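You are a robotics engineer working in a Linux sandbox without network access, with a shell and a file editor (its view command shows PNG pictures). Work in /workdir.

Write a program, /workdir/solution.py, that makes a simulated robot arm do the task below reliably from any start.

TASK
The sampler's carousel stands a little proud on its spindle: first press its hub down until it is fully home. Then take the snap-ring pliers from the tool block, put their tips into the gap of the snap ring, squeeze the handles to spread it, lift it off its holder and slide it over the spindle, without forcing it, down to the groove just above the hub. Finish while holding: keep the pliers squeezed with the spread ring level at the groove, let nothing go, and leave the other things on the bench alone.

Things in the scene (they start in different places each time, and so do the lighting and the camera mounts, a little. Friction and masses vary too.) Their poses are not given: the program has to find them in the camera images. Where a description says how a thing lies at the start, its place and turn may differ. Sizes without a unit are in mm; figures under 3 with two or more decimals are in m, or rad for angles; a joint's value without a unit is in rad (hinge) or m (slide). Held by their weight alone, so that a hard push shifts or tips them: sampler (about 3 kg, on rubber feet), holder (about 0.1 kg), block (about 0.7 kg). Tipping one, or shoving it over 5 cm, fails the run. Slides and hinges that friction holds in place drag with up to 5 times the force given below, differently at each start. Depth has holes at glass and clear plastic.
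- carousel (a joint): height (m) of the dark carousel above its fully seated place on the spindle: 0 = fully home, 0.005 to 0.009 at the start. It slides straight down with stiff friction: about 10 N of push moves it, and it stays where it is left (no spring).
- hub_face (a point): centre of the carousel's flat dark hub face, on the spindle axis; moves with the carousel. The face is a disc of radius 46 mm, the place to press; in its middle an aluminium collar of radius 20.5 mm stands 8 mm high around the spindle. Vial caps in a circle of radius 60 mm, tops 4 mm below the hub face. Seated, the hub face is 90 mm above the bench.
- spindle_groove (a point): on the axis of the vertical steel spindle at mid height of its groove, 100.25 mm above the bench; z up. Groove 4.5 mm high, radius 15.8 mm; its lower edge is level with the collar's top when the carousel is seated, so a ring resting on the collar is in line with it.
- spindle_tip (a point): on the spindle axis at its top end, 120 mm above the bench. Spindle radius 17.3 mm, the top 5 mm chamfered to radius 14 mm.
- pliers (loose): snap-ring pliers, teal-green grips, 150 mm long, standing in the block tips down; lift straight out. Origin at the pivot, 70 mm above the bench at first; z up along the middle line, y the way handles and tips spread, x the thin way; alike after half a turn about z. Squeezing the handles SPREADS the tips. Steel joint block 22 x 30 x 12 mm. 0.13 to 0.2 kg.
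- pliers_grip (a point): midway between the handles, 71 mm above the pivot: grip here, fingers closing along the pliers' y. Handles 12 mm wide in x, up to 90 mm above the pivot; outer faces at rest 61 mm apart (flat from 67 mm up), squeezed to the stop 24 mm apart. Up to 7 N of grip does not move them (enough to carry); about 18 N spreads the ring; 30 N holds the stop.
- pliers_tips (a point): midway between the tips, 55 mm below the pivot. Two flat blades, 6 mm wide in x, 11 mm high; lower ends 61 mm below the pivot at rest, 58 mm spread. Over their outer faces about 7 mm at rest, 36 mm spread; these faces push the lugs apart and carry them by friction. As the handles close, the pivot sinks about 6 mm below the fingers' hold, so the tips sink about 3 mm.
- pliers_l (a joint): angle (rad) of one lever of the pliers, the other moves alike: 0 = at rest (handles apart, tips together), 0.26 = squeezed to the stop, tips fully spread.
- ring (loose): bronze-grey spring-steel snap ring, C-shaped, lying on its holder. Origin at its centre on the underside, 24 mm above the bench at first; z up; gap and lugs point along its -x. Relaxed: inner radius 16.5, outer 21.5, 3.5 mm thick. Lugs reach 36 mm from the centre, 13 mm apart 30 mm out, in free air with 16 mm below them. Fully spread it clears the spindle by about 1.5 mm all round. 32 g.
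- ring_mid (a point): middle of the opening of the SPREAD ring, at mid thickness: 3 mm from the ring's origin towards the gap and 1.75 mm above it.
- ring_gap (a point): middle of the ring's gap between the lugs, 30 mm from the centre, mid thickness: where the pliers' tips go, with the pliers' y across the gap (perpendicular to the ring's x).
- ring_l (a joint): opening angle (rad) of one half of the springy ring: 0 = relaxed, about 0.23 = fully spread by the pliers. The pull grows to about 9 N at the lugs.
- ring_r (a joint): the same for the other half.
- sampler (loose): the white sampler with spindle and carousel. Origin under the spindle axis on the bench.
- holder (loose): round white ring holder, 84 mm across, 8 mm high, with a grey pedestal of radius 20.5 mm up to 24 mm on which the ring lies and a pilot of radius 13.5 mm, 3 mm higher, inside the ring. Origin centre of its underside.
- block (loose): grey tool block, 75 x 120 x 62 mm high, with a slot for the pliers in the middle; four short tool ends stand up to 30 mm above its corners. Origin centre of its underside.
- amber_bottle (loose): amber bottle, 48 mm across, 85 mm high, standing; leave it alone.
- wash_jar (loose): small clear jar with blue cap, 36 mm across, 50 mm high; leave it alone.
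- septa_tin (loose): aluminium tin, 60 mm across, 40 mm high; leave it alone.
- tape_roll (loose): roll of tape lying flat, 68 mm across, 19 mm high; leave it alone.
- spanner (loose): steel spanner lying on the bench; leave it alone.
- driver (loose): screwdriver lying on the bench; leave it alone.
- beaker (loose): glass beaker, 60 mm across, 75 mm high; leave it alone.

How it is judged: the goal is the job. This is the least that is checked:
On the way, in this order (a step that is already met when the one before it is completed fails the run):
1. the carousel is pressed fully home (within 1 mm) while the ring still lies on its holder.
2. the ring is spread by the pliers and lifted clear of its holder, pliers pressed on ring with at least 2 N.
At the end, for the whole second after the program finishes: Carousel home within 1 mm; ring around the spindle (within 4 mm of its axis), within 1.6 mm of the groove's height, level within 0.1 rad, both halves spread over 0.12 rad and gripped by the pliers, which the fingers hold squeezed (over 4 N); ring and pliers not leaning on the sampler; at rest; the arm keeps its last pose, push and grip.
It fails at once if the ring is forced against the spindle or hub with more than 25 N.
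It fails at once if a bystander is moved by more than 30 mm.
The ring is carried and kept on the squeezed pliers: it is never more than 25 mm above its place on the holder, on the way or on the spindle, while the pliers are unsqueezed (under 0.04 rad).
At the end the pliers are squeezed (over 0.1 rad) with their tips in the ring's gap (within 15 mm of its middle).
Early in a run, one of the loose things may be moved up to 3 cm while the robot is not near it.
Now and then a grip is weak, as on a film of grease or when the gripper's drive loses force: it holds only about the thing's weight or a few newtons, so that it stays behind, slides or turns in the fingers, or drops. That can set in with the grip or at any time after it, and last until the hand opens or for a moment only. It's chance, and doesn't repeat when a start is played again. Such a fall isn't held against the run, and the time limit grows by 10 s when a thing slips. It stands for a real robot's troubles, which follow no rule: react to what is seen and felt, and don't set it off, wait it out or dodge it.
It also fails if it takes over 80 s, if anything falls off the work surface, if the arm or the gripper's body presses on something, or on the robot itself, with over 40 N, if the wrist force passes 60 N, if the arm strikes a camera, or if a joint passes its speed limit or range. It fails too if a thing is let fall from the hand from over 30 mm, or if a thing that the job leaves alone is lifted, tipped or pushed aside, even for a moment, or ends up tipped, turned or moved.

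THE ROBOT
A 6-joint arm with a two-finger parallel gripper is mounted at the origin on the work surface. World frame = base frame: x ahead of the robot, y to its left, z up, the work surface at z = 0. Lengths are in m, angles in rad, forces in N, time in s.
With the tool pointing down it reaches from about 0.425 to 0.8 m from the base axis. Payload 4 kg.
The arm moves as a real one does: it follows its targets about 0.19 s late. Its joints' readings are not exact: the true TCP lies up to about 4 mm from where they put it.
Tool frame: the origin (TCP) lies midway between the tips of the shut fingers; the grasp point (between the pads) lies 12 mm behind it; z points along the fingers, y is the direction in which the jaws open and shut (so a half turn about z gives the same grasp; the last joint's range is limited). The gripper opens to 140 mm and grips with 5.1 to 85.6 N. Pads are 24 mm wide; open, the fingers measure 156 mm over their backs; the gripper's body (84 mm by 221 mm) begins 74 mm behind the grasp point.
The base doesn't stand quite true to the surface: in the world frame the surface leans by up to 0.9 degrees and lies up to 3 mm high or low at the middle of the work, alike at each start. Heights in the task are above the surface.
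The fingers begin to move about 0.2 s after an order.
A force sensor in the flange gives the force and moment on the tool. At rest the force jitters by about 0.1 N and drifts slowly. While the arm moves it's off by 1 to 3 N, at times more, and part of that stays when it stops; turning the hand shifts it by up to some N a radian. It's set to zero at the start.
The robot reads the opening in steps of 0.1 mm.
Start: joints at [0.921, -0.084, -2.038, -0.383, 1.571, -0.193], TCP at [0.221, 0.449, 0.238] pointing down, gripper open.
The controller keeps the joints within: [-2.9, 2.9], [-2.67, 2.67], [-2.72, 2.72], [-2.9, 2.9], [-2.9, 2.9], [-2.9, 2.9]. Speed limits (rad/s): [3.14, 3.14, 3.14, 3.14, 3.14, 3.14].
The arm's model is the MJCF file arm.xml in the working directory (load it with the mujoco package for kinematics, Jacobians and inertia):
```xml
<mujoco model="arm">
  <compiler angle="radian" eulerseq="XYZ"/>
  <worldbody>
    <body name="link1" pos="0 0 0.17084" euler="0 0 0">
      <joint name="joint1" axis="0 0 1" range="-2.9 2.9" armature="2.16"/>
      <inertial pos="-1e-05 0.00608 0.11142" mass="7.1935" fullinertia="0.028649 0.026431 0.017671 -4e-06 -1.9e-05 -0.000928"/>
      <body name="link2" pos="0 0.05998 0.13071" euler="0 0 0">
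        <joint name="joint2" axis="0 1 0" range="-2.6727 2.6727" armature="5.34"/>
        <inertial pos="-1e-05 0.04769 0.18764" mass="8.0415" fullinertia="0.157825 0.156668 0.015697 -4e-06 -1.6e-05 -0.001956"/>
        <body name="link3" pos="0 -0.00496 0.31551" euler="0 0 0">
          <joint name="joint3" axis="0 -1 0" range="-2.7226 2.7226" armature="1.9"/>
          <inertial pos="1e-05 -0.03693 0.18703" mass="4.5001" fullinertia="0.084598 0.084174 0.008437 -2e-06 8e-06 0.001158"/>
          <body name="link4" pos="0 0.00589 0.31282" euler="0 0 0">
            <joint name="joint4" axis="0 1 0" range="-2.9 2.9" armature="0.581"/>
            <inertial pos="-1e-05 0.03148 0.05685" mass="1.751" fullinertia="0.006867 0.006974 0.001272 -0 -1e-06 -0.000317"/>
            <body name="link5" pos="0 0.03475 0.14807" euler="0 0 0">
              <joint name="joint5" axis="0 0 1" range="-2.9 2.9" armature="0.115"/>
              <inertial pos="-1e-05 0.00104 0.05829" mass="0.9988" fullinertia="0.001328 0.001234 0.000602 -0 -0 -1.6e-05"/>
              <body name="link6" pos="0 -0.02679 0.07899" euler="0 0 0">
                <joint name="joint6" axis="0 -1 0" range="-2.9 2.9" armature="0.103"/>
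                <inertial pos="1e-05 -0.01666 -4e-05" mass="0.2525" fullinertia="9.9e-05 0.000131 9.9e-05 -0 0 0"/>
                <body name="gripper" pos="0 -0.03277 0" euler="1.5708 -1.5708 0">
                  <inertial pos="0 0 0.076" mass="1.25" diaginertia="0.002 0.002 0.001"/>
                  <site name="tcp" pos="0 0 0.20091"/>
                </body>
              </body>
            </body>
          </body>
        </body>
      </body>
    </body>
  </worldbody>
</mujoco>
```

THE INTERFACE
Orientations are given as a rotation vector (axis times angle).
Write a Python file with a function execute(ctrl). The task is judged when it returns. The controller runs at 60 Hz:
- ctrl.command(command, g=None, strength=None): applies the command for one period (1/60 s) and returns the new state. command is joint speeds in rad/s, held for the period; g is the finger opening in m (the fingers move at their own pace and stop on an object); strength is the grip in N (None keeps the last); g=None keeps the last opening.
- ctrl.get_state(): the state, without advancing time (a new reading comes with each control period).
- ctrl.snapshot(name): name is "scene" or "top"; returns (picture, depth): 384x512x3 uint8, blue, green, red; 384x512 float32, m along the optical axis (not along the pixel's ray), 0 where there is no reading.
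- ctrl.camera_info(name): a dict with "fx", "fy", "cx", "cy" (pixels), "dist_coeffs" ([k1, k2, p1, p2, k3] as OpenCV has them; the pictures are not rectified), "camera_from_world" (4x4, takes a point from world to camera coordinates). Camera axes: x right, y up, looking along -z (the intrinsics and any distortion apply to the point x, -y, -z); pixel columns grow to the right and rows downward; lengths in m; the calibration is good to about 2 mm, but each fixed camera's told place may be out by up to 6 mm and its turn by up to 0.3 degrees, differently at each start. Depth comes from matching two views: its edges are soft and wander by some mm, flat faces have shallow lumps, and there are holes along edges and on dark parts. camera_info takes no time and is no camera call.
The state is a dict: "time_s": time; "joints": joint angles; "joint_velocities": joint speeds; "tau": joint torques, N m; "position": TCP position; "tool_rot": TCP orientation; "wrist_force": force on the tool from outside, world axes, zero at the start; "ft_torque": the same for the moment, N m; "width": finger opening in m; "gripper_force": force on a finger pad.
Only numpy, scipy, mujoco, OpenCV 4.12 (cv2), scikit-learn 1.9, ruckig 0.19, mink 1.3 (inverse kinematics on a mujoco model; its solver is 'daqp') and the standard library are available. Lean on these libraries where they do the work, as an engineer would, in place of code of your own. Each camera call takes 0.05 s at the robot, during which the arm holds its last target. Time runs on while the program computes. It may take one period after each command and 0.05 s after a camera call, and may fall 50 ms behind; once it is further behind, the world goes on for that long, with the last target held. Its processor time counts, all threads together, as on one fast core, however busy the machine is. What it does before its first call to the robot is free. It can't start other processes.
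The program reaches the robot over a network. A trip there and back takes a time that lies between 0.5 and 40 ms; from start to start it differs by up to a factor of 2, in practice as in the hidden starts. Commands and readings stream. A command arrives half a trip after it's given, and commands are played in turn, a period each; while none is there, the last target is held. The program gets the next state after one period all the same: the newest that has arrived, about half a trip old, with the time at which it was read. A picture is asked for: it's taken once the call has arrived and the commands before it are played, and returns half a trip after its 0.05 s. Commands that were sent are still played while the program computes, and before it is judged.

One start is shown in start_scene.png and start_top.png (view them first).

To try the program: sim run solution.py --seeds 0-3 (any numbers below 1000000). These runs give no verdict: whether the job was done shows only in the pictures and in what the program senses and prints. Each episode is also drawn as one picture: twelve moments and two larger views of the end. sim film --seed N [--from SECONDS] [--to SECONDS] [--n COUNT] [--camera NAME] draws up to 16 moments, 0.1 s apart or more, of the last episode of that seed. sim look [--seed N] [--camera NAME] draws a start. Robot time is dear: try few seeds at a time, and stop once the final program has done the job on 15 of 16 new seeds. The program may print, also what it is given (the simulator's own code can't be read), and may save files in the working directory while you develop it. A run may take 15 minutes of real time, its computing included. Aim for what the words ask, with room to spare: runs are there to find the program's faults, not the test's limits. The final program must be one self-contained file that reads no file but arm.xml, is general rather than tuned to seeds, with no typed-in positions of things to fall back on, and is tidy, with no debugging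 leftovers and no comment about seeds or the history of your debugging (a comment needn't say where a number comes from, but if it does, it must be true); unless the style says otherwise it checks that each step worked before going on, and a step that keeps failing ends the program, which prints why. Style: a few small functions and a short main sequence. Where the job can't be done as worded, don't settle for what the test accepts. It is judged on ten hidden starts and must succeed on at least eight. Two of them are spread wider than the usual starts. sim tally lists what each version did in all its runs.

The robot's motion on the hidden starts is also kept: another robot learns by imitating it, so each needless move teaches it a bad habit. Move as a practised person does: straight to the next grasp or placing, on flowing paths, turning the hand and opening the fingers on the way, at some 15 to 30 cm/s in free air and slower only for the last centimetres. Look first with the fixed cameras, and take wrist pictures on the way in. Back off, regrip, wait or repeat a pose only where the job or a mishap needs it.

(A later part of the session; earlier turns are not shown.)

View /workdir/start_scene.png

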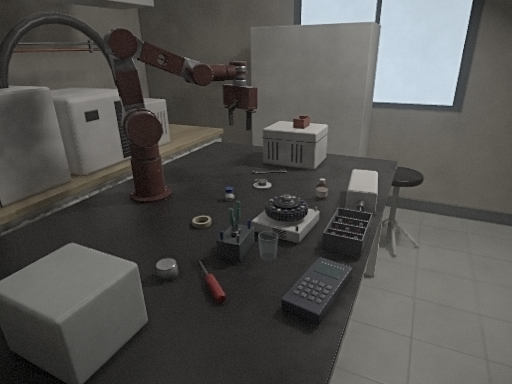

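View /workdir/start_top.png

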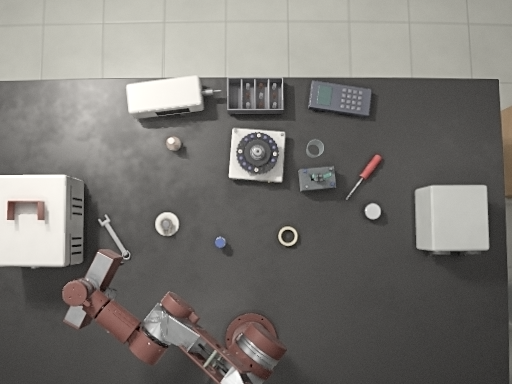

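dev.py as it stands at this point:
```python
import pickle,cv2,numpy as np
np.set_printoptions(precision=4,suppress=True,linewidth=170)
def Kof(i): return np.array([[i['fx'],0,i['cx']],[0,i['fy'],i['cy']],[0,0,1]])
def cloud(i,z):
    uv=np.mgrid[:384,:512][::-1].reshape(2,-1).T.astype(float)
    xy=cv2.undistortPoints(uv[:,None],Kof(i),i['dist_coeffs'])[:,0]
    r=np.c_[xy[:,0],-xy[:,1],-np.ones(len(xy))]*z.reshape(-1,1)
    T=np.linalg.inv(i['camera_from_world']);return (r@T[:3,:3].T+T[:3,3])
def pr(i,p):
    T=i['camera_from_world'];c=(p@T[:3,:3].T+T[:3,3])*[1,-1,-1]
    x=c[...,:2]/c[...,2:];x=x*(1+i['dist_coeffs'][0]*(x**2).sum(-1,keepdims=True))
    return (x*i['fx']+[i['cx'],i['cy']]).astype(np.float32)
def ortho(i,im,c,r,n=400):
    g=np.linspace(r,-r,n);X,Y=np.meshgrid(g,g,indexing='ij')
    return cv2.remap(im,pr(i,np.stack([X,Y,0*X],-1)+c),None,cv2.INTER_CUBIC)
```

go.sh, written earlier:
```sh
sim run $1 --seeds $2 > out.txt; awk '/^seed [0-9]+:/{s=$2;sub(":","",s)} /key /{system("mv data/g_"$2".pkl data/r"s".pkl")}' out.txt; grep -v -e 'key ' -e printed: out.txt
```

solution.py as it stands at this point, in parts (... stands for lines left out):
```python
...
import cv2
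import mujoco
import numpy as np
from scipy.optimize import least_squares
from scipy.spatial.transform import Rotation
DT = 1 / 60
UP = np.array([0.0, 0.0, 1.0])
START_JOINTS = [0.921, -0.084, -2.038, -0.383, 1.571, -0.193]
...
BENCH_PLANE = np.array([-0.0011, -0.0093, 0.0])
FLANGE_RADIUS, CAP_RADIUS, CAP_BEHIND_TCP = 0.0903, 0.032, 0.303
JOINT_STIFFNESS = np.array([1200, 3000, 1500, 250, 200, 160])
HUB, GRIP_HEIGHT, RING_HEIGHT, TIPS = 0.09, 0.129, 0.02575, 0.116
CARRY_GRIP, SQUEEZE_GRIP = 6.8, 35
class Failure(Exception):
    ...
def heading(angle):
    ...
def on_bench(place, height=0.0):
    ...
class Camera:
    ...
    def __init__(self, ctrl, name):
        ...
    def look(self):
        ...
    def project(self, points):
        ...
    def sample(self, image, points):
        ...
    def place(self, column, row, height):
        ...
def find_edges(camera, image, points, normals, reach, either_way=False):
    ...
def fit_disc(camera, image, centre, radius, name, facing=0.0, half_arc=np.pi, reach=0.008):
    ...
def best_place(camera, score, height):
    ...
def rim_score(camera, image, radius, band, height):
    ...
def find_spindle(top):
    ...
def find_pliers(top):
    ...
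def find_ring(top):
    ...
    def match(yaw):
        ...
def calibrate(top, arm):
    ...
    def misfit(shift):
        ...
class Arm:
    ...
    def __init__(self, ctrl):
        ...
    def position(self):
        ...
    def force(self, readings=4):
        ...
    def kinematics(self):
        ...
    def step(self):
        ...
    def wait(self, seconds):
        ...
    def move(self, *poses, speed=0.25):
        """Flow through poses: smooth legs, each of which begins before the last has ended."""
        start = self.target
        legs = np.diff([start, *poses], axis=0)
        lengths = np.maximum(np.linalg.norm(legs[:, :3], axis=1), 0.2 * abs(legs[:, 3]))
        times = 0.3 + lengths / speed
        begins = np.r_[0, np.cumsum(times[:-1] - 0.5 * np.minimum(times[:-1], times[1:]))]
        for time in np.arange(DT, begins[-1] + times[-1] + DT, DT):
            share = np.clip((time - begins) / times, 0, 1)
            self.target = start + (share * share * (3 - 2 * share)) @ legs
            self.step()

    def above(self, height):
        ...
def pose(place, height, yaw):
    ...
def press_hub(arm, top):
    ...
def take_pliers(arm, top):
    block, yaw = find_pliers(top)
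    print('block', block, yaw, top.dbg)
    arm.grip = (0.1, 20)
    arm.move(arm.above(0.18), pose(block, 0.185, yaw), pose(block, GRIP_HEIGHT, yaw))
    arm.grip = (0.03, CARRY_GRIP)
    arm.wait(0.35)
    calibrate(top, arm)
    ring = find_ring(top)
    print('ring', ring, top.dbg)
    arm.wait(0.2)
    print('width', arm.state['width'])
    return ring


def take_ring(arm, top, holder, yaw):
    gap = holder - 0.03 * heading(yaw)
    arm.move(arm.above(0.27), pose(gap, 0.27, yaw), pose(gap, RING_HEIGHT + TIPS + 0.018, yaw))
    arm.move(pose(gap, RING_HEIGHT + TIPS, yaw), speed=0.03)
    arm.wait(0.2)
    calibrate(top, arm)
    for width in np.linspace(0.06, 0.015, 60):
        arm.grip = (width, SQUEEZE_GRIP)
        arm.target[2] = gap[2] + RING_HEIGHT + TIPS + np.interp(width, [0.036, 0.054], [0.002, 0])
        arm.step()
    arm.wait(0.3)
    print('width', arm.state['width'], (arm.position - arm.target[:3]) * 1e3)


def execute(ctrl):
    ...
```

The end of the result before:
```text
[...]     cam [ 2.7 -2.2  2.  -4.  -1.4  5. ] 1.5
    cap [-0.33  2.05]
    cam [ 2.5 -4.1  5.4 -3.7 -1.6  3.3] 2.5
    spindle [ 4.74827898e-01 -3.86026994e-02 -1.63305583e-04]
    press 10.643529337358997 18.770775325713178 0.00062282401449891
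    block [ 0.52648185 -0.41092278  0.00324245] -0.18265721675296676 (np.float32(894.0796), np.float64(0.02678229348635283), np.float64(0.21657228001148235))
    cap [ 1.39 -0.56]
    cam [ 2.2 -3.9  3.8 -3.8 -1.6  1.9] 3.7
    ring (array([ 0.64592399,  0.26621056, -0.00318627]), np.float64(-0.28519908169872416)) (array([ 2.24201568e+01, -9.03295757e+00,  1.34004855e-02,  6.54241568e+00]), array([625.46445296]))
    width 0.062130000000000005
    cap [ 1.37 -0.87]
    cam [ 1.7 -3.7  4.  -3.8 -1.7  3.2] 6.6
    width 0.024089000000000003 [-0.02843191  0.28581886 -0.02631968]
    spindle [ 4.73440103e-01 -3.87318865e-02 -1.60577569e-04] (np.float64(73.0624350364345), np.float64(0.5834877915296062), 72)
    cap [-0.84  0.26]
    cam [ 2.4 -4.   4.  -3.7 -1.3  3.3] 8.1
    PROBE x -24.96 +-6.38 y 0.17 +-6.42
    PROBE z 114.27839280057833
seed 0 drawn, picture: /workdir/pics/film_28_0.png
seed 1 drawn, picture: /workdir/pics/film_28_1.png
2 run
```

```bash
cd /workdir; cat > show.py <<'E'
import sys
from dev import *
rows=[]
for k in sys.argv[1:]:
    L,P,I=pickle.load(open(f'data/r{k}.pkl','rb'))
    for n,i,(im,z) in P:
        p=L[max(i-1,0)]['position']-[0,0,.07];u,v=pr(I[n],p);r=100 if n=='top' else 70
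        o=cv2.resize(cv2.getRectSubPix(im,(r,r),(round(float(u))+.5,round(float(v))+.5)),(380,380),interpolation=cv2.INTER_CUBIC)
        cv2.putText(o,f"{k} {L[max(i-1,0)]['time_s']:.1f}",(5,20),0,.6,(0,255,255),2);rows.append(o)
while len(rows)%5: rows.append(rows[0]*0)
cv2.imwrite('a.png',np.vstack([np.hstack(rows[i:i+5]) for i in range(0,len(rows),5)]))
E
cat > tr.py <<'E'
import sys
from dev import *
L,P,I=pickle.load(open(f'data/r{sys.argv[1]}.pkl','rb'));a,b,n=float(sys.argv[2]),float(sys.argv[3]),int(sys.argv[4])
L=[l for l in L if a<=l['time_s']<=b]
for i in range(n-1,len(L),n):
    l=L[i];print(l['tag'][:9],'%.2f'%l['time_s'],(l['position']*1e3).round(1),((l['position']-l['target'][:3])*1e3).round(1),np.mean([m['wrist_force'] for m in L[i-n+1:i+1]],0).round(1),'%.1f %.1f'%(l['width']*1e3,l['gripper_force']))
E
python show.py 0 1; python tr.py 1 2.5 21 8
```

View /workdir/a.png

```text
press_hub 2.62 [451.1 -24.5 173.8] [-0.3  2.5 30. ] [-3.2  0.4  1.1] 62.0 0.0
press_hub 2.76 [451.7 -27.  154.3] [ 0.2  0.  19.6] [-3.1 -0.8  1.1] 62.0 0.0
calibrate 2.96 [451.3 -27.5 138. ] [-0.2 -0.5  3.2] [-3.5 -0.  -0.2] 62.0 0.0
press_hub 3.09 [452.3 -27.7 136.6] [-3.7  1.6  8.5] [-3.8 -0.1  0.1] 62.0 0.0
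press_hub 3.23 [455.1 -28.4 131.9] [-10.3   5.5  17.6] [-3.4  0.   0.5] 62.0 0.0
press_hub 3.36 [461.9 -31.7 120.7] [-11.5   6.1  18.1] [-4.   0.7 -0.2] 62.0 0.0
press_hub 3.49 [469.1 -35.7 108. ] [3.9 0.1 8.6] [-2.9 -0.3  0.1] 62.0 0.0
press_hub 3.62 [468.8 -36.1 101.7] [-1.2  1.1  4.7] [-2.9 -0.2 -1.1] 62.0 0.0
press_hub 3.76 [469.6 -36.7  99.2] [-0.6  0.5  4.6] [-4.1  0.4  0.5] 62.0 5.2
press_hub 3.89 [470.3 -37.   96.7] [-0.3  0.4  4.1] [-11.    3.2   9.6] 62.0 4.9
press_hub 4.03 [471.  -37.2  94.8] [0.5 0.1 4.2] [-11.5   2.7   9.9] 62.0 5.0
press_hub 4.16 [471.7 -37.5  93.1] [ 1.4 -0.2  4.6] [-10.9   2.9   9.7] 62.0 5.0
press_hub 4.29 [471.7 -37.5  91.1] [ 1.4 -0.2  4.6] [-10.6   2.2   9.7] 62.0 4.9
press_hub 4.42 [472.  -37.6  90.2] [ 0.2 -0.1 -0.2] [-19.6   5.9  21.8] 61.9 17.4
take_plie 4.62 [472.  -37.6  90.5] [ 0.2 -0.  -5.5] [-20.7   6.5  22.3] 61.9 6.4
take_plie 4.76 [470.6 -37.2  92.3] [ -1.2   0.4 -23.9] [-5.1  0.2  1.9] 62.9 0.0
take_plie 4.89 [470.9 -37.2 106.6] [ -1.    0.8 -36.2] [-3.2  0.1 -1.1] 86.2 0.0
take_plie 5.03 [471.8 -37.6 129.8] [ -1.4   9.3 -37.3] [-3.9 -0.4 -0.5] 99.1 0.0
take_plie 5.16 [473.5 -43.2 154.9] [ -2.5  22.5 -25.2] [-3.8  0.5  0.4] 100.0 0.0
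take_plie 5.29 [476.1 -57.5 173.1] [-3.7 35.1 -8. ] [-3.4  0.9  0.5] 100.0 0.0
take_plie 5.42 [478.8 -80.  179.4] [-5.9 45.7 -2.4] [-4.2  0.2 -0.1] 100.0 0.0
take_plie 5.56 [ 482.9 -109.5  181.3] [-7.3 53.8 -1.4] [-2.8  0.6  0.5] 100.0 0.0
take_plie 5.69 [ 488.1 -144.4  182.2] [-8.1 59.1 -1.4] [-3.1  1.1 -0.4] 100.0 0.0
take_plie 5.83 [ 493.8 -183.   183. ] [-8.3 61.7 -1.5] [-4.2  1.  -0.9] 100.0 0.0
take_plie 5.96 [ 499.8 -223.4  183.7] [-8.3 61.6 -1.8] [-4.2  0.7 -0.7] 100.0 0.0
take_plie 6.09 [ 505.6 -263.9  184.2] [-7.9 58.7 -2. ] [-3.9 -0.3  0.6] 100.0 0.0
take_plie 6.22 [ 511.1 -302.7  184.7] [-7.3 53.1 -2.3] [-3.6  1.3  0.2] 100.0 0.0
take_plie 6.36 [ 516.  -337.9  184.9] [-6.4 44.8 -2.7] [-3.9  0.4 -0.1] 100.0 0.0
take_plie 6.49 [ 520.  -367.7  185. ] [-5.1 33.8  1.4] [-3.4  0.4 -0.2] 100.0 0.0
take_plie 6.62 [ 523.5 -390.8  183.5] [-2.9 19.6 17.2] [-3.8  0.   0.4] 100.0 0.0
take_plie 6.76 [ 525.  -404.3  171.2] [-1.5  6.6 25.5] [-4.3 -1.4  1.8] 100.0 0.0
take_plie 6.89 [ 525.7 -408.9  152.7] [-0.8  2.1 19.8] [-3.9  0.2 -0.6] 100.0 0.0
take_plie 7.03 [ 525.2 -409.2  136.3] [-1.2  1.7  4.1] [-4.5  0.4 -0.4] 100.0 0.0
take_plie 7.16 [ 526.3 -410.2  132.9] [-0.2  0.7  0.7] [-4.2  0.5 -0.8] 100.0 0.0
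take_plie 7.29 [ 526.9 -411.1  133.4] [ 0.4 -0.2  1.2] [-4.3 -0.2  0.1] 79.4 0.0
take_plie 7.48 [ 527.  -411.1  133.2] [ 0.6 -0.2  0.9] [-4.3 -0.2  1.3] 62.1 6.8
take_ring 7.62 [ 527.1 -411.1  133.1] [ 0.6 -0.2 -0.5] [-4.5  0.   2.2] 62.1 6.8
take_ring 7.75 [ 526.8 -411.   133.1] [  0.3  -0.1 -15.5] [-4.1 -0.4  3.1] 62.1 6.8
take_ring 7.88 [ 524.5 -408.1  137.5] [ -2.    2.8 -37.6] [-4.4 -0.1 -2.1] 62.1 6.8
take_ring 8.02 [ 525.8 -410.   161.4] [ -0.6   0.9 -45.8] [-4.   0.4 -2. ] 62.1 6.8
take_ring 8.15 [ 526.2 -410.1  190.1] [ -1.   -4.  -48.1] [-4.3  1.  -2.3] 62.1 6.8
take_ring 8.28 [ 526.4 -408.4  221.6] [ -2.2 -14.1 -40.6] [-4.4  0.2 -2.4] 62.1 6.8
take_ring 8.42 [ 527.8 -400.   249. ] [ -3.3 -23.8 -23.8] [-4.4 -0.3 -0.5] 62.1 6.8
take_ring 8.55 [ 530.1 -385.2  266.4] [ -4.1 -32.8  -6.3] [-4.  -0.1 -1. ] 62.1 6.8
take_ring 8.68 [ 533.  -363.1  270.8] [ -5.  -39.5  -1.6] [-4.2  0.1 -1.3] 62.1 6.8
take_ring 8.82 [ 536.  -335.8  270.4] [ -6.4 -45.2  -1.7] [-3.6 -0.7 -2.3] 62.1 6.8
take_ring 8.95 [ 540.3 -305.   271. ] [ -6.9 -51.1  -0.7] [-4.6 -0.8 -2.3] 62.1 6.8
take_ring 9.08 [ 545.  -270.1  271. ] [ -7.5 -55.9  -0.4] [-3.9 -1.  -2.3] 62.1 6.8
take_ring 9.22 [ 550.1 -232.1  270.9] [ -7.9 -59.7  -0.1] [-3.9 -0.1 -1.1] 62.1 6.8
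take_ring 9.35 [ 555.5 -191.4  270.6] [ -8.3 -62.6   0. ] [-3.6 -0.  -1.4] 62.1 6.8
take_ring 9.48 [ 561.2 -148.9  270.4] [ -8.5 -64.5   0.2] [-4.7  0.3 -2.1] 62.1 6.8
take_ring 9.62 [ 566.9 -105.   270. ] [ -8.7 -65.3   0.2] [-4.5  0.7 -1.2] 62.1 6.8
take_ring 9.75 [572.6 -60.7 269.7] [ -8.8 -65.3   0.3] [-3.6 -0.5 -1.2] 62.1 6.8
take_ring 9.88 [578.1 -16.4 269.4] [ -9.1 -64.1   0.5] [-3.5 -0.4 -0.3] 62.1 6.8
take_ring 10.02 [584.1  27.  269.3] [ -8.5 -62.1   0.7] [-3.9  0.6 -2.4] 62.1 6.8
take_ring 10.15 [589.5  69.  268.8] [ -8.3 -59.    0.6] [-2.6  0.1 -1. ] 62.1 6.8
take_ring 10.28 [594.6 109.  268.3] [ -7.9 -54.7   0.4] [-3.4  0.1  0.1] 62.1 6.8
take_ring 10.42 [599.3 146.1 267.8] [ -7.4 -49.5   0.2] [-3.1 -0.4 -1.6] 62.1 6.8
take_ring 10.55 [603.6 179.9 267.2] [ -6.7 -43.2  -0.1] [-3.5 -0.2 -1.6] 62.1 6.8
take_ring 10.68 [607.3 209.6 266.6] [ -6.  -35.9  -0.5] [-3.7  0.5 -2.3] 62.1 6.8
take_ring 10.82 [610.4 234.4 266.1] [ -5.  -27.5   7.2] [-4.6  1.3 -1.9] 62.1 6.8
take_ring 10.95 [613.6 253.9 262.3] [ -3.2 -18.   25.8] [-4.5  1.5 -0.1] 62.1 6.8
take_ring 11.08 [616.  266.7 245.8] [-1.1 -7.9 38.2] [-4.7  0.7  0.6] 62.1 6.8
take_ring 11.22 [616.7 273.  220.1] [-0.4 -1.7 40.3] [-4.1  1.1 -0.6] 62.1 6.8
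take_ring 11.35 [616.6 274.3 191.7] [-0.5 -0.3 31.1] [-3.9  2.  -1.3] 62.1 6.8
take_ring 11.48 [615.9 274.4 168.4] [-1.3 -0.2 11.9] [-3.7  0.4 -2.8] 62.1 6.8
take_ring 11.62 [615.8 274.4 157.8] [-1.4 -0.3  2.8] [-4.4  0.1 -3.1] 62.1 6.8
take_ring 11.75 [617.8 275.1 157.6] [0.6 0.4 5.7] [-4.3 -0.  -1.9] 62.1 6.8
take_ring 11.88 [617.4 275.  154.2] [0.3 0.4 6.1] [-4.3  0.3 -1.2] 62.1 6.8
take_ring 12.02 [617.2 275.  150.1] [0.1 0.3 6. ] [-3.7 -0.  -1.4] 62.1 6.8
take_ring 12.15 [617.2 274.9 146.1] [0.  0.3 5.2] [-3.7  0.3 -1.7] 62.1 6.8
take_ring 12.28 [617.1 274.9 142.4] [-0.1  0.3  3.6] [-4.1  0.8 -1.5] 62.1 6.8
take_ring 12.42 [617.  274.9 139.9] [-0.1  0.3  1.3] [-4.   0.1 -1.3] 62.1 6.8
take_ring 12.55 [617.1 274.9 138.9] [-0.   0.3  0.4] [-4.4  0.5 -0.9] 62.1 6.8
take_ring 12.75 [617.2 274.8 138.8] [0.1 0.2 0.2] [-4.5  0.6 -0.5] 34.6 11.2
take_ring 12.88 [617.1 274.9 138.6] [-0.   0.2 -0.5] [-4.4  0.4 -1.1] 33.5 10.9
take_ring 13.02 [617.1 274.9 138.7] [ 0.   0.3 -1.1] [-4.1  0.6 -1.2] 51.9 8.9
take_ring 13.15 [616.8 274.8 138.4] [-0.3  0.1 -2. ] [-4.2  0.5 -1.1] 48.8 9.2
take_ring 13.28 [616.7 274.8 139.1] [-0.5  0.1 -1.5] [-4.1  0.6 -1.3] 42.9 10.3
take_ring 13.42 [617.1 274.9 140.3] [-0.   0.2 -0.3] [-3.9  0.7 -1.2] 37.0 10.8
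take_ring 13.55 [617.  274.9 140.3] [-0.1  0.2 -0.3] [-4.   0.5 -1.2] 30.8 11.4
take_ring 13.68 [617.1 274.9 140.5] [-0.1  0.2 -0.1] [-4.   0.4 -1.4] 24.7 17.5
take_ring 13.82 [617.1 274.9 140.5] [-0.1  0.3 -0. ] [-4.   0.7 -1.7] 24.1 32.8
execute 14.02 [617.1 275.  140.5] [-0.1  0.3 -0.2] [-3.9  0.8 -1.8] 24.1 32.8
execute 14.15 [616.9 274.9 140.6] [ -0.2   0.2 -11.5] [-3.9  0.9 -1.8] 24.1 32.8
execute 14.28 [615.9 274.6 146.1] [ -1.2  -0.  -30.4] [-3.9  0.4 -2.3] 24.1 32.8
execute 14.42 [616.9 274.9 165.9] [ -0.2   0.3 -41.1] [-4.5  0.4 -2.6] 24.1 32.8
execute 14.55 [617.3 275.  193.4] [  3.8   6.9 -43.5] [-4.8  1.8 -3.1] 24.1 32.8
execute 14.68 [615.2 272.2 223.4] [ 10.3  20.  -35.8] [-3.7  1.6 -2.1] 24.1 32.8
execute 14.82 [609.3 260.6 249.8] [ 17.3  31.8 -17.5] [-3.4  1.1 -1.6] 24.1 32.8
execute 14.95 [599.3 240.9 266. ] [23.3 41.4 -1.6] [-3.7  1.   0.1] 24.1 32.8
execute 15.08 [583.9 214.1 268.9] [26.1 47.9  1.1] [-3.6  0.4 -0.4] 24.1 32.8
execute 15.22 [567.1 182.8 270.7] [28.8 52.   2.5] [-4.5  0.3 -2.4] 24.1 32.8
execute 15.35 [548.6 148.3 271.7] [29.9 53.5  3.1] [-4.1  1.4 -2.3] 24.1 32.8
execute 15.48 [529.3 112.6 272.4] [29.6 52.5  3.5] [-3.9 -0.3 -1. ] 24.1 32.8
execute 15.62 [510.6  77.5 273.5] [28.2 48.9  4.2] [-4.8  0.7 -1.9] 24.1 32.8
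execute 15.75 [492.6  44.7 273.8] [24.8 42.8  4.3] [-4.8  0.8 -3. ] 24.1 32.8
execute 15.88 [476.8  15.9 274.1] [19.9 34.   4.4] [-4.4  0.2 -2.6] 24.1 32.8
execute 16.02 [464.2  -7.  274.3] [13.6 22.6  9.4] [-4.2 -0.4 -1.5] 24.1 32.8
execute 16.15 [455.8 -22.3 271.6] [ 6.4  9.4 18.2] [-5.2 -0.7 -1.6] 24.1 32.8
execute 16.28 [451.1 -28.8 260. ] [ 1.7  2.9 14.1] [-5.   0.6 -1.4] 24.1 32.8
execute 16.42 [449.6 -30.4 250. ] [0.1 1.3 4.2] [-4.2  0.4 -1.8] 24.1 32.8
execute 16.55 [449.7 -31.  247.1] [0.2 0.7 1.3] [-4.4  0.6 -2.2] 24.1 32.8
execute 16.68 [449.8 -31.3 246.6] [0.4 0.4 0.8] [-4.3  0.7 -1.4] 24.1 32.8
execute 16.82 [449.7 -31.4 246.3] [0.3 0.3 0.4] [-4.6  0.6 -1.2] 24.1 32.8
execute 16.95 [449.7 -31.4 246.1] [0.2 0.3 0.3] [-4.4  0.5 -1.4] 24.1 32.8
execute 17.08 [449.6 -31.5 245.9] [0.1 0.2 0.1] [-4.4  0.5 -1.2] 24.1 32.8
down 17.35 [449.6 -31.5 245.9] [0.1 0.2 0.6] [-4.5  0.7 -1.3] 24.1 32.8
down 17.48 [449.6 -31.6 245.6] [0.2 0.1 1.1] [-4.4  0.7 -1.2] 24.1 32.8
down 17.62 [449.5 -31.5 244.8] [0.1 0.2 1.2] [-4.2  0.7 -1.3] 24.1 32.8
down 17.75 [449.5 -31.5 244. ] [0.1 0.2 1.2] [-4.3  0.8 -1.4] 24.1 32.8
down 17.88 [449.6 -31.6 243.3] [0.1 0.1 1.2] [-4.2  1.  -1.2] 24.1 32.8
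down 18.02 [449.5 -31.6 242.4] [0.1 0.1 1.2] [-4.2  1.1 -1.3] 24.1 32.8
down 18.15 [449.5 -31.6 241.7] [0.1 0.1 1.2] [-4.1  0.7 -1.3] 24.1 32.8
down 18.28 [449.6 -31.6 240.9] [0.1 0.1 1.2] [-4.1  0.3 -0.9] 24.1 32.8
down 18.42 [449.6 -31.6 240.1] [0.1 0.1 1.2] [-4.   0.3 -1.2] 24.1 32.8
down 18.55 [449.6 -31.6 239.3] [0.1 0.1 1.2] [-4.5  0.3 -1. ] 24.1 32.8
down 18.68 [449.5 -31.6 238.5] [0.1 0.1 1.2] [-4.2  0.4 -1.3] 24.1 32.8
down 18.82 [449.6 -31.6 237.7] [0.1 0.1 1.2] [-4.   0.2 -1.4] 24.1 32.8
down 18.95 [449.6 -31.6 236.9] [0.1 0.1 1.2] [-3.9  0.1 -1.3] 24.1 32.8
down 19.08 [449.6 -31.6 236.1] [0.1 0.1 1.2] [-4.  -0.1 -1.5] 24.1 32.8
down 19.22 [449.5 -31.6 235.2] [0.1 0.1 1.2] [-4.2 -0.2 -1.5] 24.1 32.8
down 19.35 [449.6 -31.6 234.5] [0.1 0.1 1.3] [-3.8 -0.1 -1.4] 24.1 32.8
down 19.48 [449.5 -31.5 233.7] [0.1 0.2 1.2] [-3.7 -0.2 -1.6] 24.1 32.8
down 19.62 [449.6 -31.6 232.9] [0.1 0.1 1.2] [-3.9  0.  -1.4] 24.1 32.8
down 19.75 [449.5 -31.6 232. ] [0.1 0.1 1.2] [-4.4  0.  -1.5] 24.1 32.8
down 19.88 [449.5 -31.6 231.2] [0.1 0.1 1.2] [-4.1 -0.1 -1.6] 24.1 32.8
down 20.02 [449.6 -31.5 230.4] [0.1 0.2 1.2] [-4.3  0.2 -1.6] 24.1 32.8
down 20.15 [449.6 -31.5 229.7] [0.1 0.2 1.2] [-4.6  0.2 -1.6] 24.1 32.8
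down 20.28 [449.6 -31.5 228.9] [0.1 0.2 1.2] [-4.3  0.5 -1.6] 24.1 32.8
down 20.42 [449.6 -31.6 228.1] [0.1 0.1 1.2] [-4.1  0.3 -1.9] 24.1 32.8
down 20.55 [449.5 -31.5 227.3] [0.1 0.2 1.2] [-4.   0.3 -1.9] 24.1 32.8
execute 20.68 [449.6 -31.6 226.5] [0.1 0.1 0.7] [-4.1 -0.1 -1.5] 24.1 32.8
execute 20.82 [449.5 -31.6 225.9] [0.  0.1 0.1] [-4.1 -0.2 -1.2] 24.1 32.8
execute 20.95 [449.6 -31.6 225.8] [0.1 0.1 0.1] [-4.3 -0.4 -1.3] 24.1 32.8
```

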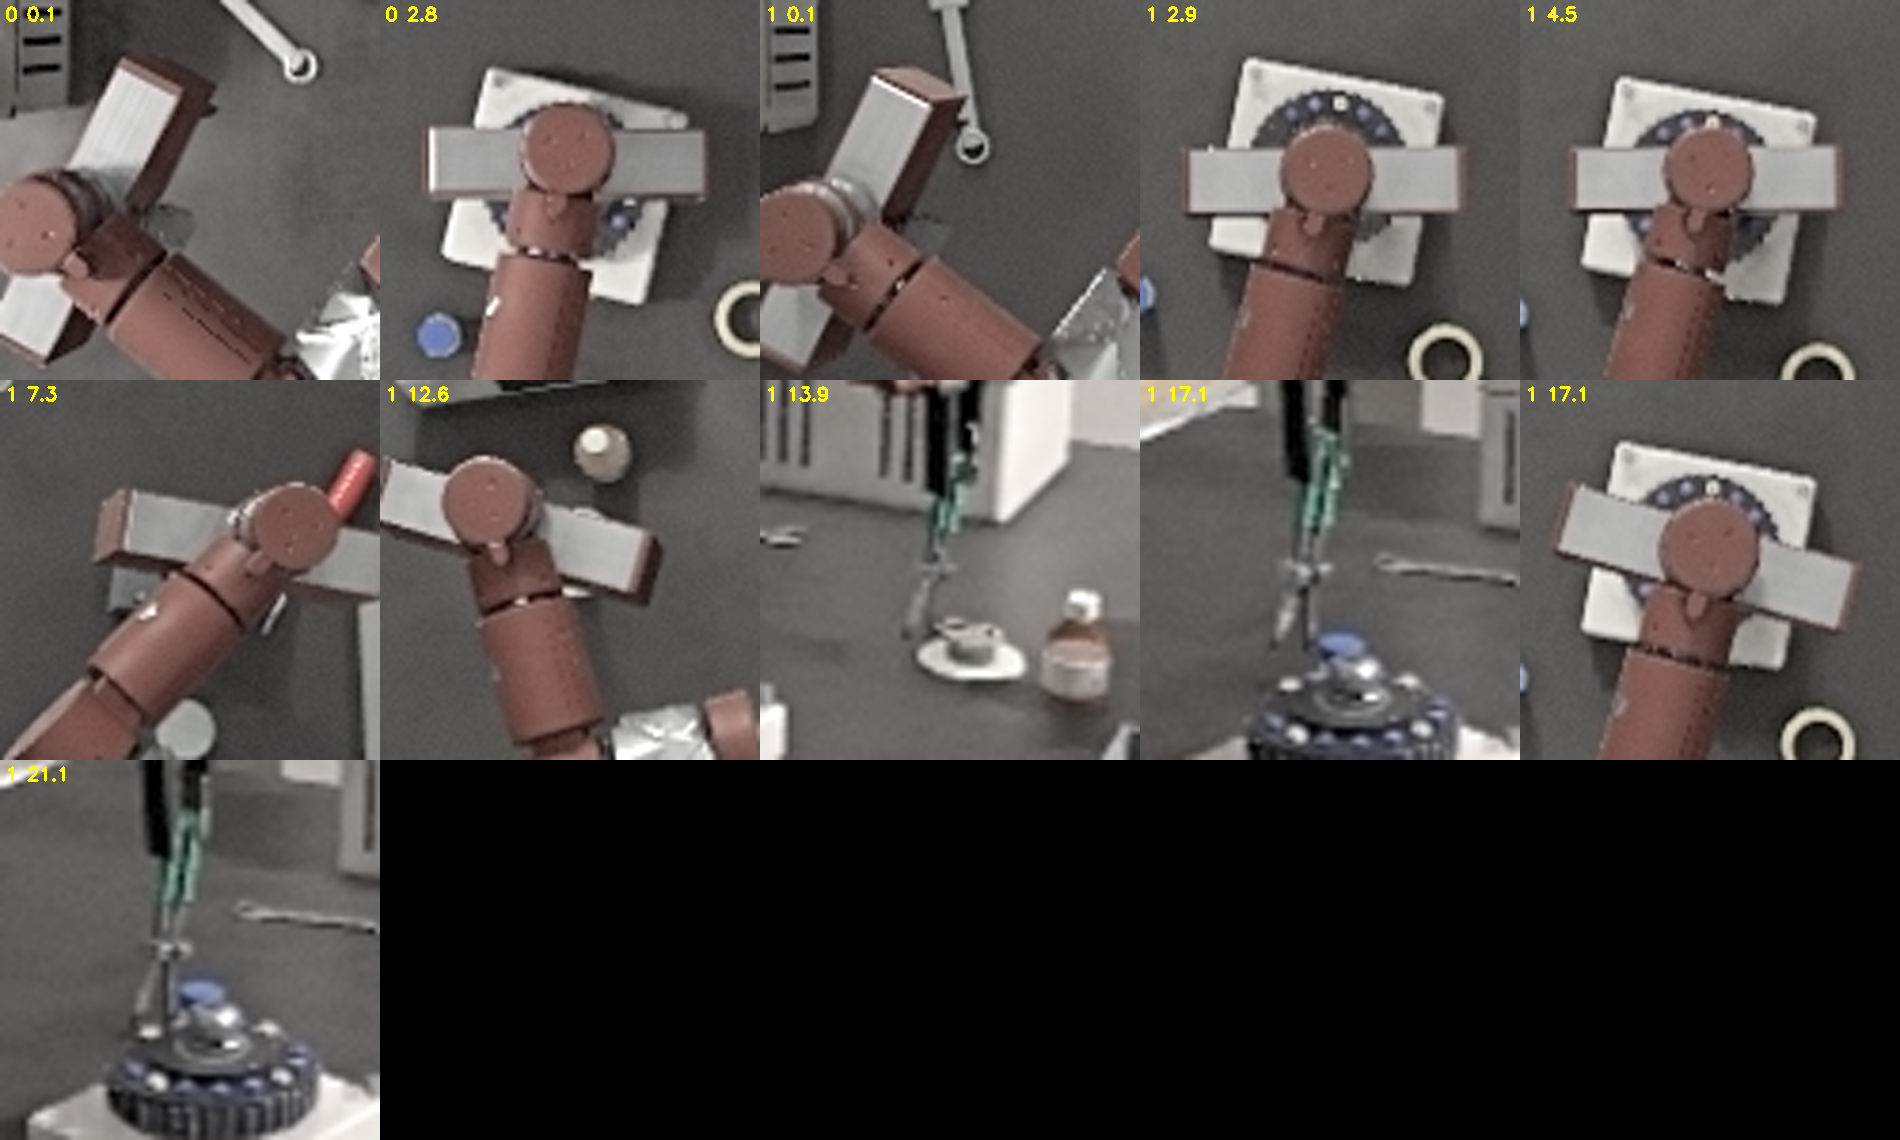

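```bash
cd /workdir; sim film --seed 1 --from 7.1 --to 13.1 --n 16 --camera scene; python -c "
import cv2,glob,os
f=max(glob.glob('pics/*'),key=os.path.getmtime);print(f,cv2.imread(f).shape);cv2.imwrite('a.png',cv2.imread(f))"; python tr.py 1 7.25 8.1 1;  python tr.py 1 12.5 13.1 2
```

View /workdir/a.png

```text
picture: /workdir/pics/part_0_1.png
pics/part_0_1.png (900, 1200, 3)
take_plie 7.26 [ 527.  -411.   133.5] [ 0.5 -0.1  1.3] [-4.2 -0.   0.2] 86.2 0.0
take_plie 7.28 [ 527.  -411.   133.5] [ 0.5 -0.1  1.3] [-4.  -0.3 -0. ] 82.8 0.0
take_plie 7.29 [ 526.9 -411.1  133.4] [ 0.4 -0.2  1.2] [-4.9 -1.7  0.5] 79.4 0.0
calibrate 7.37 [ 526.9 -411.1  133.2] [ 0.4 -0.2  1. ] [-4.5 -0.3  1. ] 63.1 0.1
take_plie 7.38 [ 526.9 -411.1  133.2] [ 0.5 -0.2  1. ] [-4.7 -0.7  1. ] 62.2 5.2
take_plie 7.40 [ 527.  -411.1  133.2] [ 0.5 -0.2  1. ] [-3.9 -0.2  1.1] 62.1 6.8
take_plie 7.42 [ 527.  -411.1  133.2] [ 0.5 -0.1  0.9] [-4.5 -0.4  1.1] 62.1 6.8
take_plie 7.43 [ 527.  -411.1  133.2] [ 0.5 -0.1  0.9] [-3.9 -0.   1.6] 62.1 6.8
take_plie 7.45 [ 527.1 -411.1  133.2] [ 0.6 -0.1  0.9] [-4.  -0.2  1.3] 62.1 6.8
take_plie 7.47 [ 527.1 -411.   133.2] [ 0.6 -0.1  0.9] [-4.2 -0.3  1.8] 62.1 6.8
take_plie 7.48 [ 527.  -411.1  133.2] [ 0.6 -0.2  0.9] [-4.4  0.1  1.7] 62.1 6.8
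take_plie 7.50 [ 527.1 -411.1  133.2] [ 0.6 -0.2  0.9] [-4.4  0.2  2.1] 62.1 6.8
take_plie 7.52 [ 527.  -411.1  133.1] [ 0.6 -0.2  0.9] [-4.6 -0.   2.1] 62.1 6.8
take_plie 7.53 [ 527.1 -411.1  133.2] [ 0.6 -0.2  0.9] [-4.4  0.   1.6] 62.1 6.8
take_plie 7.55 [ 527.1 -411.1  133.1] [ 0.6 -0.2  0.9] [-4.4 -0.1  2.1] 62.1 6.8
take_plie 7.57 [ 527.1 -411.1  133.1] [ 0.6 -0.2  0.9] [-4.8  0.   2.2] 62.1 6.8
take_ring 7.58 [ 527.1 -411.1  133.1] [ 0.6 -0.2  0.7] [-4.5 -0.3  2.5] 62.1 6.8
take_ring 7.60 [ 527.1 -411.1  133.1] [ 0.6 -0.1  0.3] [-4.2  0.1  2.5] 62.1 6.8
take_ring 7.62 [ 527.1 -411.1  133.1] [ 0.6 -0.2 -0.5] [-4.6  0.3  2.3] 62.1 6.8
take_ring 7.63 [ 527.1 -411.1  133.1] [ 0.6 -0.2 -1.5] [-4.3  0.3  2.7] 62.1 6.8
take_ring 7.65 [ 527.1 -411.1  133.1] [ 0.6 -0.2 -2.8] [-4.2 -0.1  2.8] 62.1 6.8
take_ring 7.67 [ 527.1 -411.1  133.1] [ 0.6 -0.2 -4.4] [-4.3 -0.2  2.9] 62.1 6.8
take_ring 7.68 [ 527.1 -411.1  133.1] [ 0.6 -0.2 -6.1] [-4.3 -0.3  3. ] 62.1 6.8
take_ring 7.70 [ 527.1 -411.1  133.1] [ 0.6 -0.2 -8.2] [-4.1 -0.2  2.8] 62.1 6.8
take_ring 7.72 [ 527.1 -411.1  133.1] [  0.6  -0.2 -10.4] [-4.  -0.2  3.5] 62.1 6.8
take_ring 7.73 [ 527.  -411.1  133.1] [  0.5  -0.1 -12.9] [-3.9 -0.5  3.8] 62.1 6.8
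take_ring 7.75 [ 526.8 -411.   133.1] [  0.3  -0.1 -15.5] [-3.8 -1.8  3.7] 62.1 6.8
take_ring 7.77 [ 526.5 -410.8  133.1] [ -0.    0.1 -18.3] [-3.6 -1.8  2.3] 62.1 6.8
take_ring 7.78 [ 526.1 -410.6  133.2] [ -0.4   0.3 -21.2] [-4.4 -2.6  0.4] 62.1 6.8
take_ring 7.80 [ 525.8 -410.1  133.3] [ -0.7   0.8 -24.2] [-4.  -0.4 -0.5] 62.1 6.8
take_ring 7.82 [ 525.4 -409.6  133.5] [ -1.1   1.4 -27.3] [-4.4  0.4 -1.4] 62.1 6.8
take_ring 7.83 [ 525.  -409.1  133.9] [ -1.5   1.9 -30.3] [-5.2  0.4 -3. ] 62.1 6.8
take_ring 7.85 [ 524.7 -408.7  134.7] [ -1.8   2.3 -33.1] [-5.   1.6 -4.5] 62.1 6.8
take_ring 7.87 [ 524.5 -408.3  135.8] [ -2.    2.6 -35.6] [-4.6  0.8 -5. ] 62.1 6.8
take_ring 7.88 [ 524.5 -408.1  137.5] [ -2.    2.8 -37.6] [-3.8  1.2 -5.2] 62.1 6.8
take_ring 7.90 [ 524.6 -408.2  139.7] [ -1.9   2.8 -39.3] [-4.5  0.8 -4.3] 62.1 6.8
take_ring 7.92 [ 524.7 -408.3  142.2] [ -1.8   2.6 -40.7] [-5.3 -0.2 -3.2] 62.1 6.8
take_ring 7.93 [ 524.9 -408.6  145. ] [ -1.5   2.3 -41.8] [-3.8 -0.3 -2.4] 62.1 6.8
take_ring 7.95 [ 525.2 -408.9  148.1] [ -1.3   2.  -42.8] [-2.3  0.5 -1.7] 62.1 6.8
take_ring 7.97 [ 525.3 -409.3  151.3] [ -1.1   1.6 -43.6] [-2.8  0.5 -2. ] 62.1 6.8
take_ring 7.98 [ 525.5 -409.6  154.6] [ -1.    1.3 -44.3] [-4.4 -0.1 -0.7] 62.1 6.8
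take_ring 8.00 [ 525.7 -409.9  158. ] [ -0.8   1.1 -45.1] [-4.7  0.6 -1.3] 62.1 6.8
take_ring 8.02 [ 525.8 -410.   161.4] [ -0.6   0.9 -45.8] [-4.5  1.  -0.7] 62.1 6.8
take_ring 8.03 [ 525.9 -410.   164.7] [ -0.6   0.7 -46.5] [-5.   1.2 -2.1] 62.1 6.8
take_ring 8.05 [ 526.1 -410.   168.2] [ -0.5   0.3 -47. ] [-5.1  1.7 -3.4] 62.1 6.8
take_ring 8.07 [ 526.1 -410.   171.7] [ -0.5  -0.  -47.6] [-5.4  2.6 -2.5] 62.1 6.8
take_ring 8.08 [ 526.2 -409.9  175.2] [ -0.5  -0.5 -48. ] [-4.4  0.6 -1.9] 62.1 6.8
take_ring 8.10 [ 526.2 -409.9  178.8] [ -0.5  -1.1 -48.3] [-4.8  0.7 -1.7] 62.1 6.8
take_ring 12.52 [617.1 274.9 139. ] [-0.1  0.3  0.4] [-4.4  0.7 -0.8] 62.1 6.8
take_ring 12.55 [617.1 274.9 138.9] [-0.   0.3  0.4] [-4.3  0.5 -1. ] 62.1 6.8
take_ring 12.65 [617.2 275.  138.9] [0.1 0.3 0.3] [-4.3  0.8 -0.5] 62.1 6.8
take_ring 12.68 [617.3 275.  138.9] [0.1 0.3 0.4] [-4.3  1.  -0.4] 47.7 10.3
take_ring 12.72 [617.2 274.9 138.9] [0.1 0.3 0.3] [-4.7  0.2 -0.5] 38.9 11.0
take_ring 12.75 [617.2 274.8 138.8] [0.1 0.2 0.2] [-4.6  0.4 -0.8] 34.6 11.2
take_ring 12.78 [617.2 274.8 138.7] [0.  0.1 0.1] [-4.9  0.2 -0.8] 32.4 11.1
take_ring 12.82 [617.1 274.9 138.7] [ 0.   0.2 -0.1] [-4.2  0.4 -1.1] 31.3 11.4
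take_ring 12.85 [617.1 274.9 138.7] [ 0.   0.2 -0.3] [-4.2  0.7 -1.1] 30.8 11.4
take_ring 12.88 [617.1 274.9 138.6] [-0.   0.2 -0.5] [-4.3  0.1 -1.3] 33.5 10.9
take_ring 12.92 [617.1 274.9 138.6] [-0.   0.2 -0.7] [-4.2  0.9 -1.1] 38.6 10.4
take_ring 12.95 [617.1 274.9 138.6] [-0.   0.2 -0.8] [-4.3  0.7 -1.1] 44.8 9.6
take_ring 12.98 [617.1 274.9 138.6] [ 0.   0.3 -0.9] [-4.   0.5 -1.4] 50.0 8.9
take_ring 13.02 [617.1 274.9 138.7] [ 0.   0.3 -1.1] [-4.1  0.2 -1.2] 51.9 8.9
take_ring 13.05 [617.1 274.9 138.7] [-0.   0.3 -1.3] [-4.3  0.5 -1. ] 52.0 8.9
take_ring 13.08 [617.1 274.9 138.6] [-0.   0.3 -1.5] [-4.1  0.6 -1.1] 51.3 9.0
```

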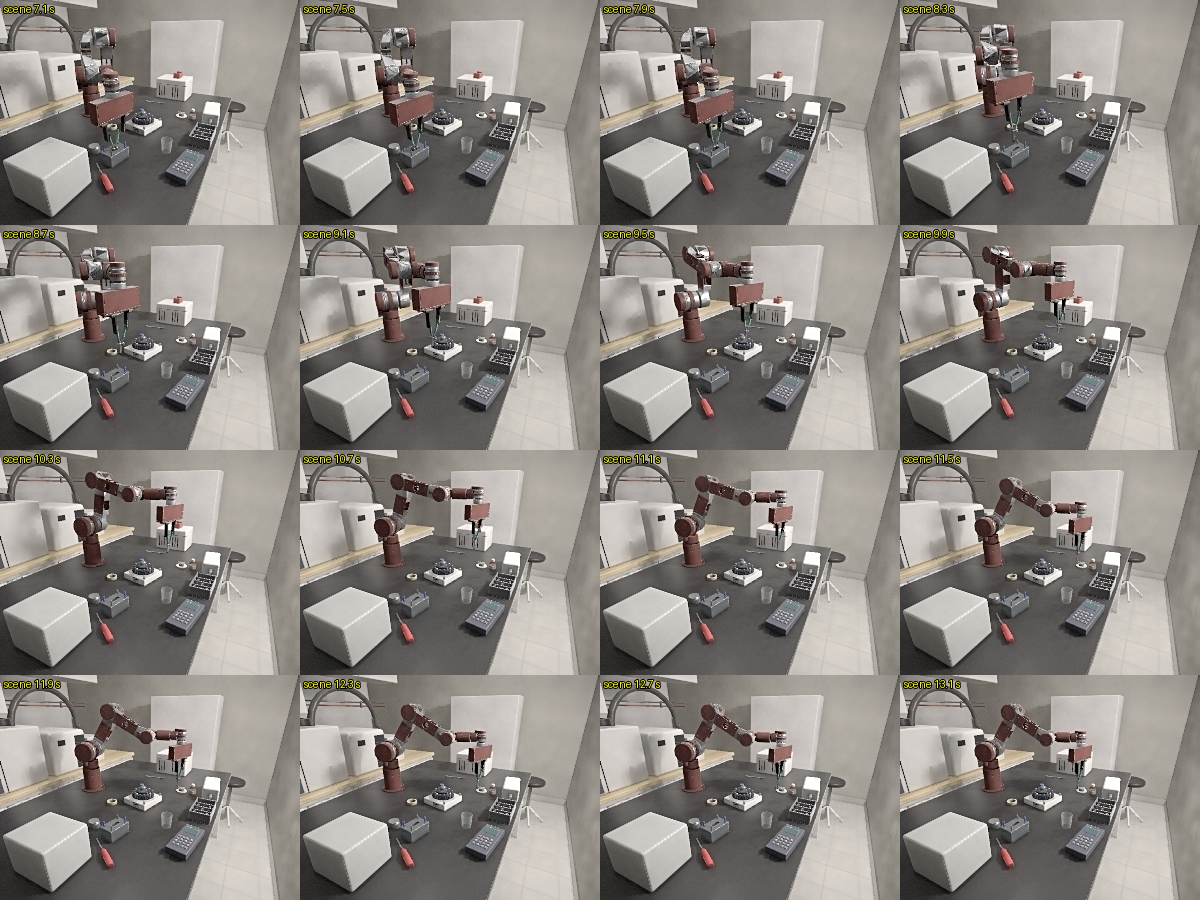

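```bash
cd /workdir; python - <<'E'
s=open('solution.py').read()
s=s.replace("(share * share * (3 - 2 * share)) @ legs","(share ** 3 * (10 - 15 * share + 6 * share ** 2)) @ legs")
s=s.replace("arm.grip = (0.03, CARRY_GRIP)","arm.grip = (0.056, CARRY_GRIP)").replace("np.linspace(0.06, 0.015, 60)","np.linspace(0.056, 0.015, 60)")
s=s.replace("    arm.move(arm.above(0.27), pose(gap, 0.27, yaw), pose(gap, RING_HEIGHT + TIPS + 0.018, yaw))\n",
"""    snap=lambda:(arm.wait(.3),arm.ctrl.snapshot('scene'))
    snap(); arm.move(arm.above(0.27), speed=0.1); snap()
    arm.move(pose(gap, 0.27, yaw), pose(gap, RING_HEIGHT + TIPS + 0.018, yaw)); snap()
""")
open('solution.py','w').write(s)
s=open('show.py').read()
s=s.replace("        cv2.putText","""        if n=='scene':
            for h in (0,.06,.12): cv2.circle(o,tuple(((pr(I[n],p+[0,0,.07-h])-[u,v])*380/r+190).astype(int)),2,(0,0,255),-1)
        elif 'T' not in sys.argv[1]: continue
        cv2.putText""").replace("sys.argv[1:]","sys.argv[2:]")
open('show.py','w').write(s)
E
bash go.sh e2.py 1; python show.py S 1
```

View /workdir/a.png

```text
seed 1: ran (42.82 s, 0.1 s of it while the program computed)
  peaks (forces smoothed over 0.04 s; joint_speed as a share of its limit): {'wrist_N': 40.72, 'joint_speed': 0.33}
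    cap [-2.19  7.78]
    cam [ 2.7 -2.2  2.  -4.  -1.4  5. ] 1.5
    cap [-0.02  2.08]
    cam [ 2.2 -4.1  5.1 -3.8 -1.7  2.9] 2.5
    spindle [ 4.74524159e-01 -3.85879386e-02 -1.63108746e-04]
    press 10.63681108968598 18.11589393719674 0.0006419614487026548
    block [ 0.52587205 -0.41186184  0.00325186] -0.18400435544461935 (np.float32(877.12024), np.float64(0.025435154794700127), np.float64(0.41872079361587183))
    cap [ 1.21 -0.56]
    cam [ 2.  -3.9  3.6 -3.8 -1.6  1.8] 3.5
    ring (array([ 0.64576456,  0.26611438, -0.0031852 ]), np.float64(-0.29519908169872416)) (array([ 2.26298420e+01, -8.78485838e+00,  1.53262012e-02,  6.12908492e+00]), array([657.98160406]))
    width 0.06202100000000001
    cap [ 0.97 -1.49]
    cam [ 1.4 -3.6  4.6 -3.8 -1.8  3. ] 6.8
    width 0.024089000000000003 [-0.02998395  0.35689268  0.02743736]
    spindle [ 4.73371897e-01 -3.85587709e-02 -1.62112518e-04] (np.float64(73.0664860008192), np.float64(0.5652208679286446), 72)
    cap [-1.17  0.61]
    cam [ 2.4 -4.2  4.6 -3.5 -1.3  3.2] 10.2
    PROBE x -24.96 +-6.41 y 0.17 +-6.42
    PROBE z 113.96775603405027
seed 1 drawn, picture: /workdir/pics/film_29_1.png
1 run
```

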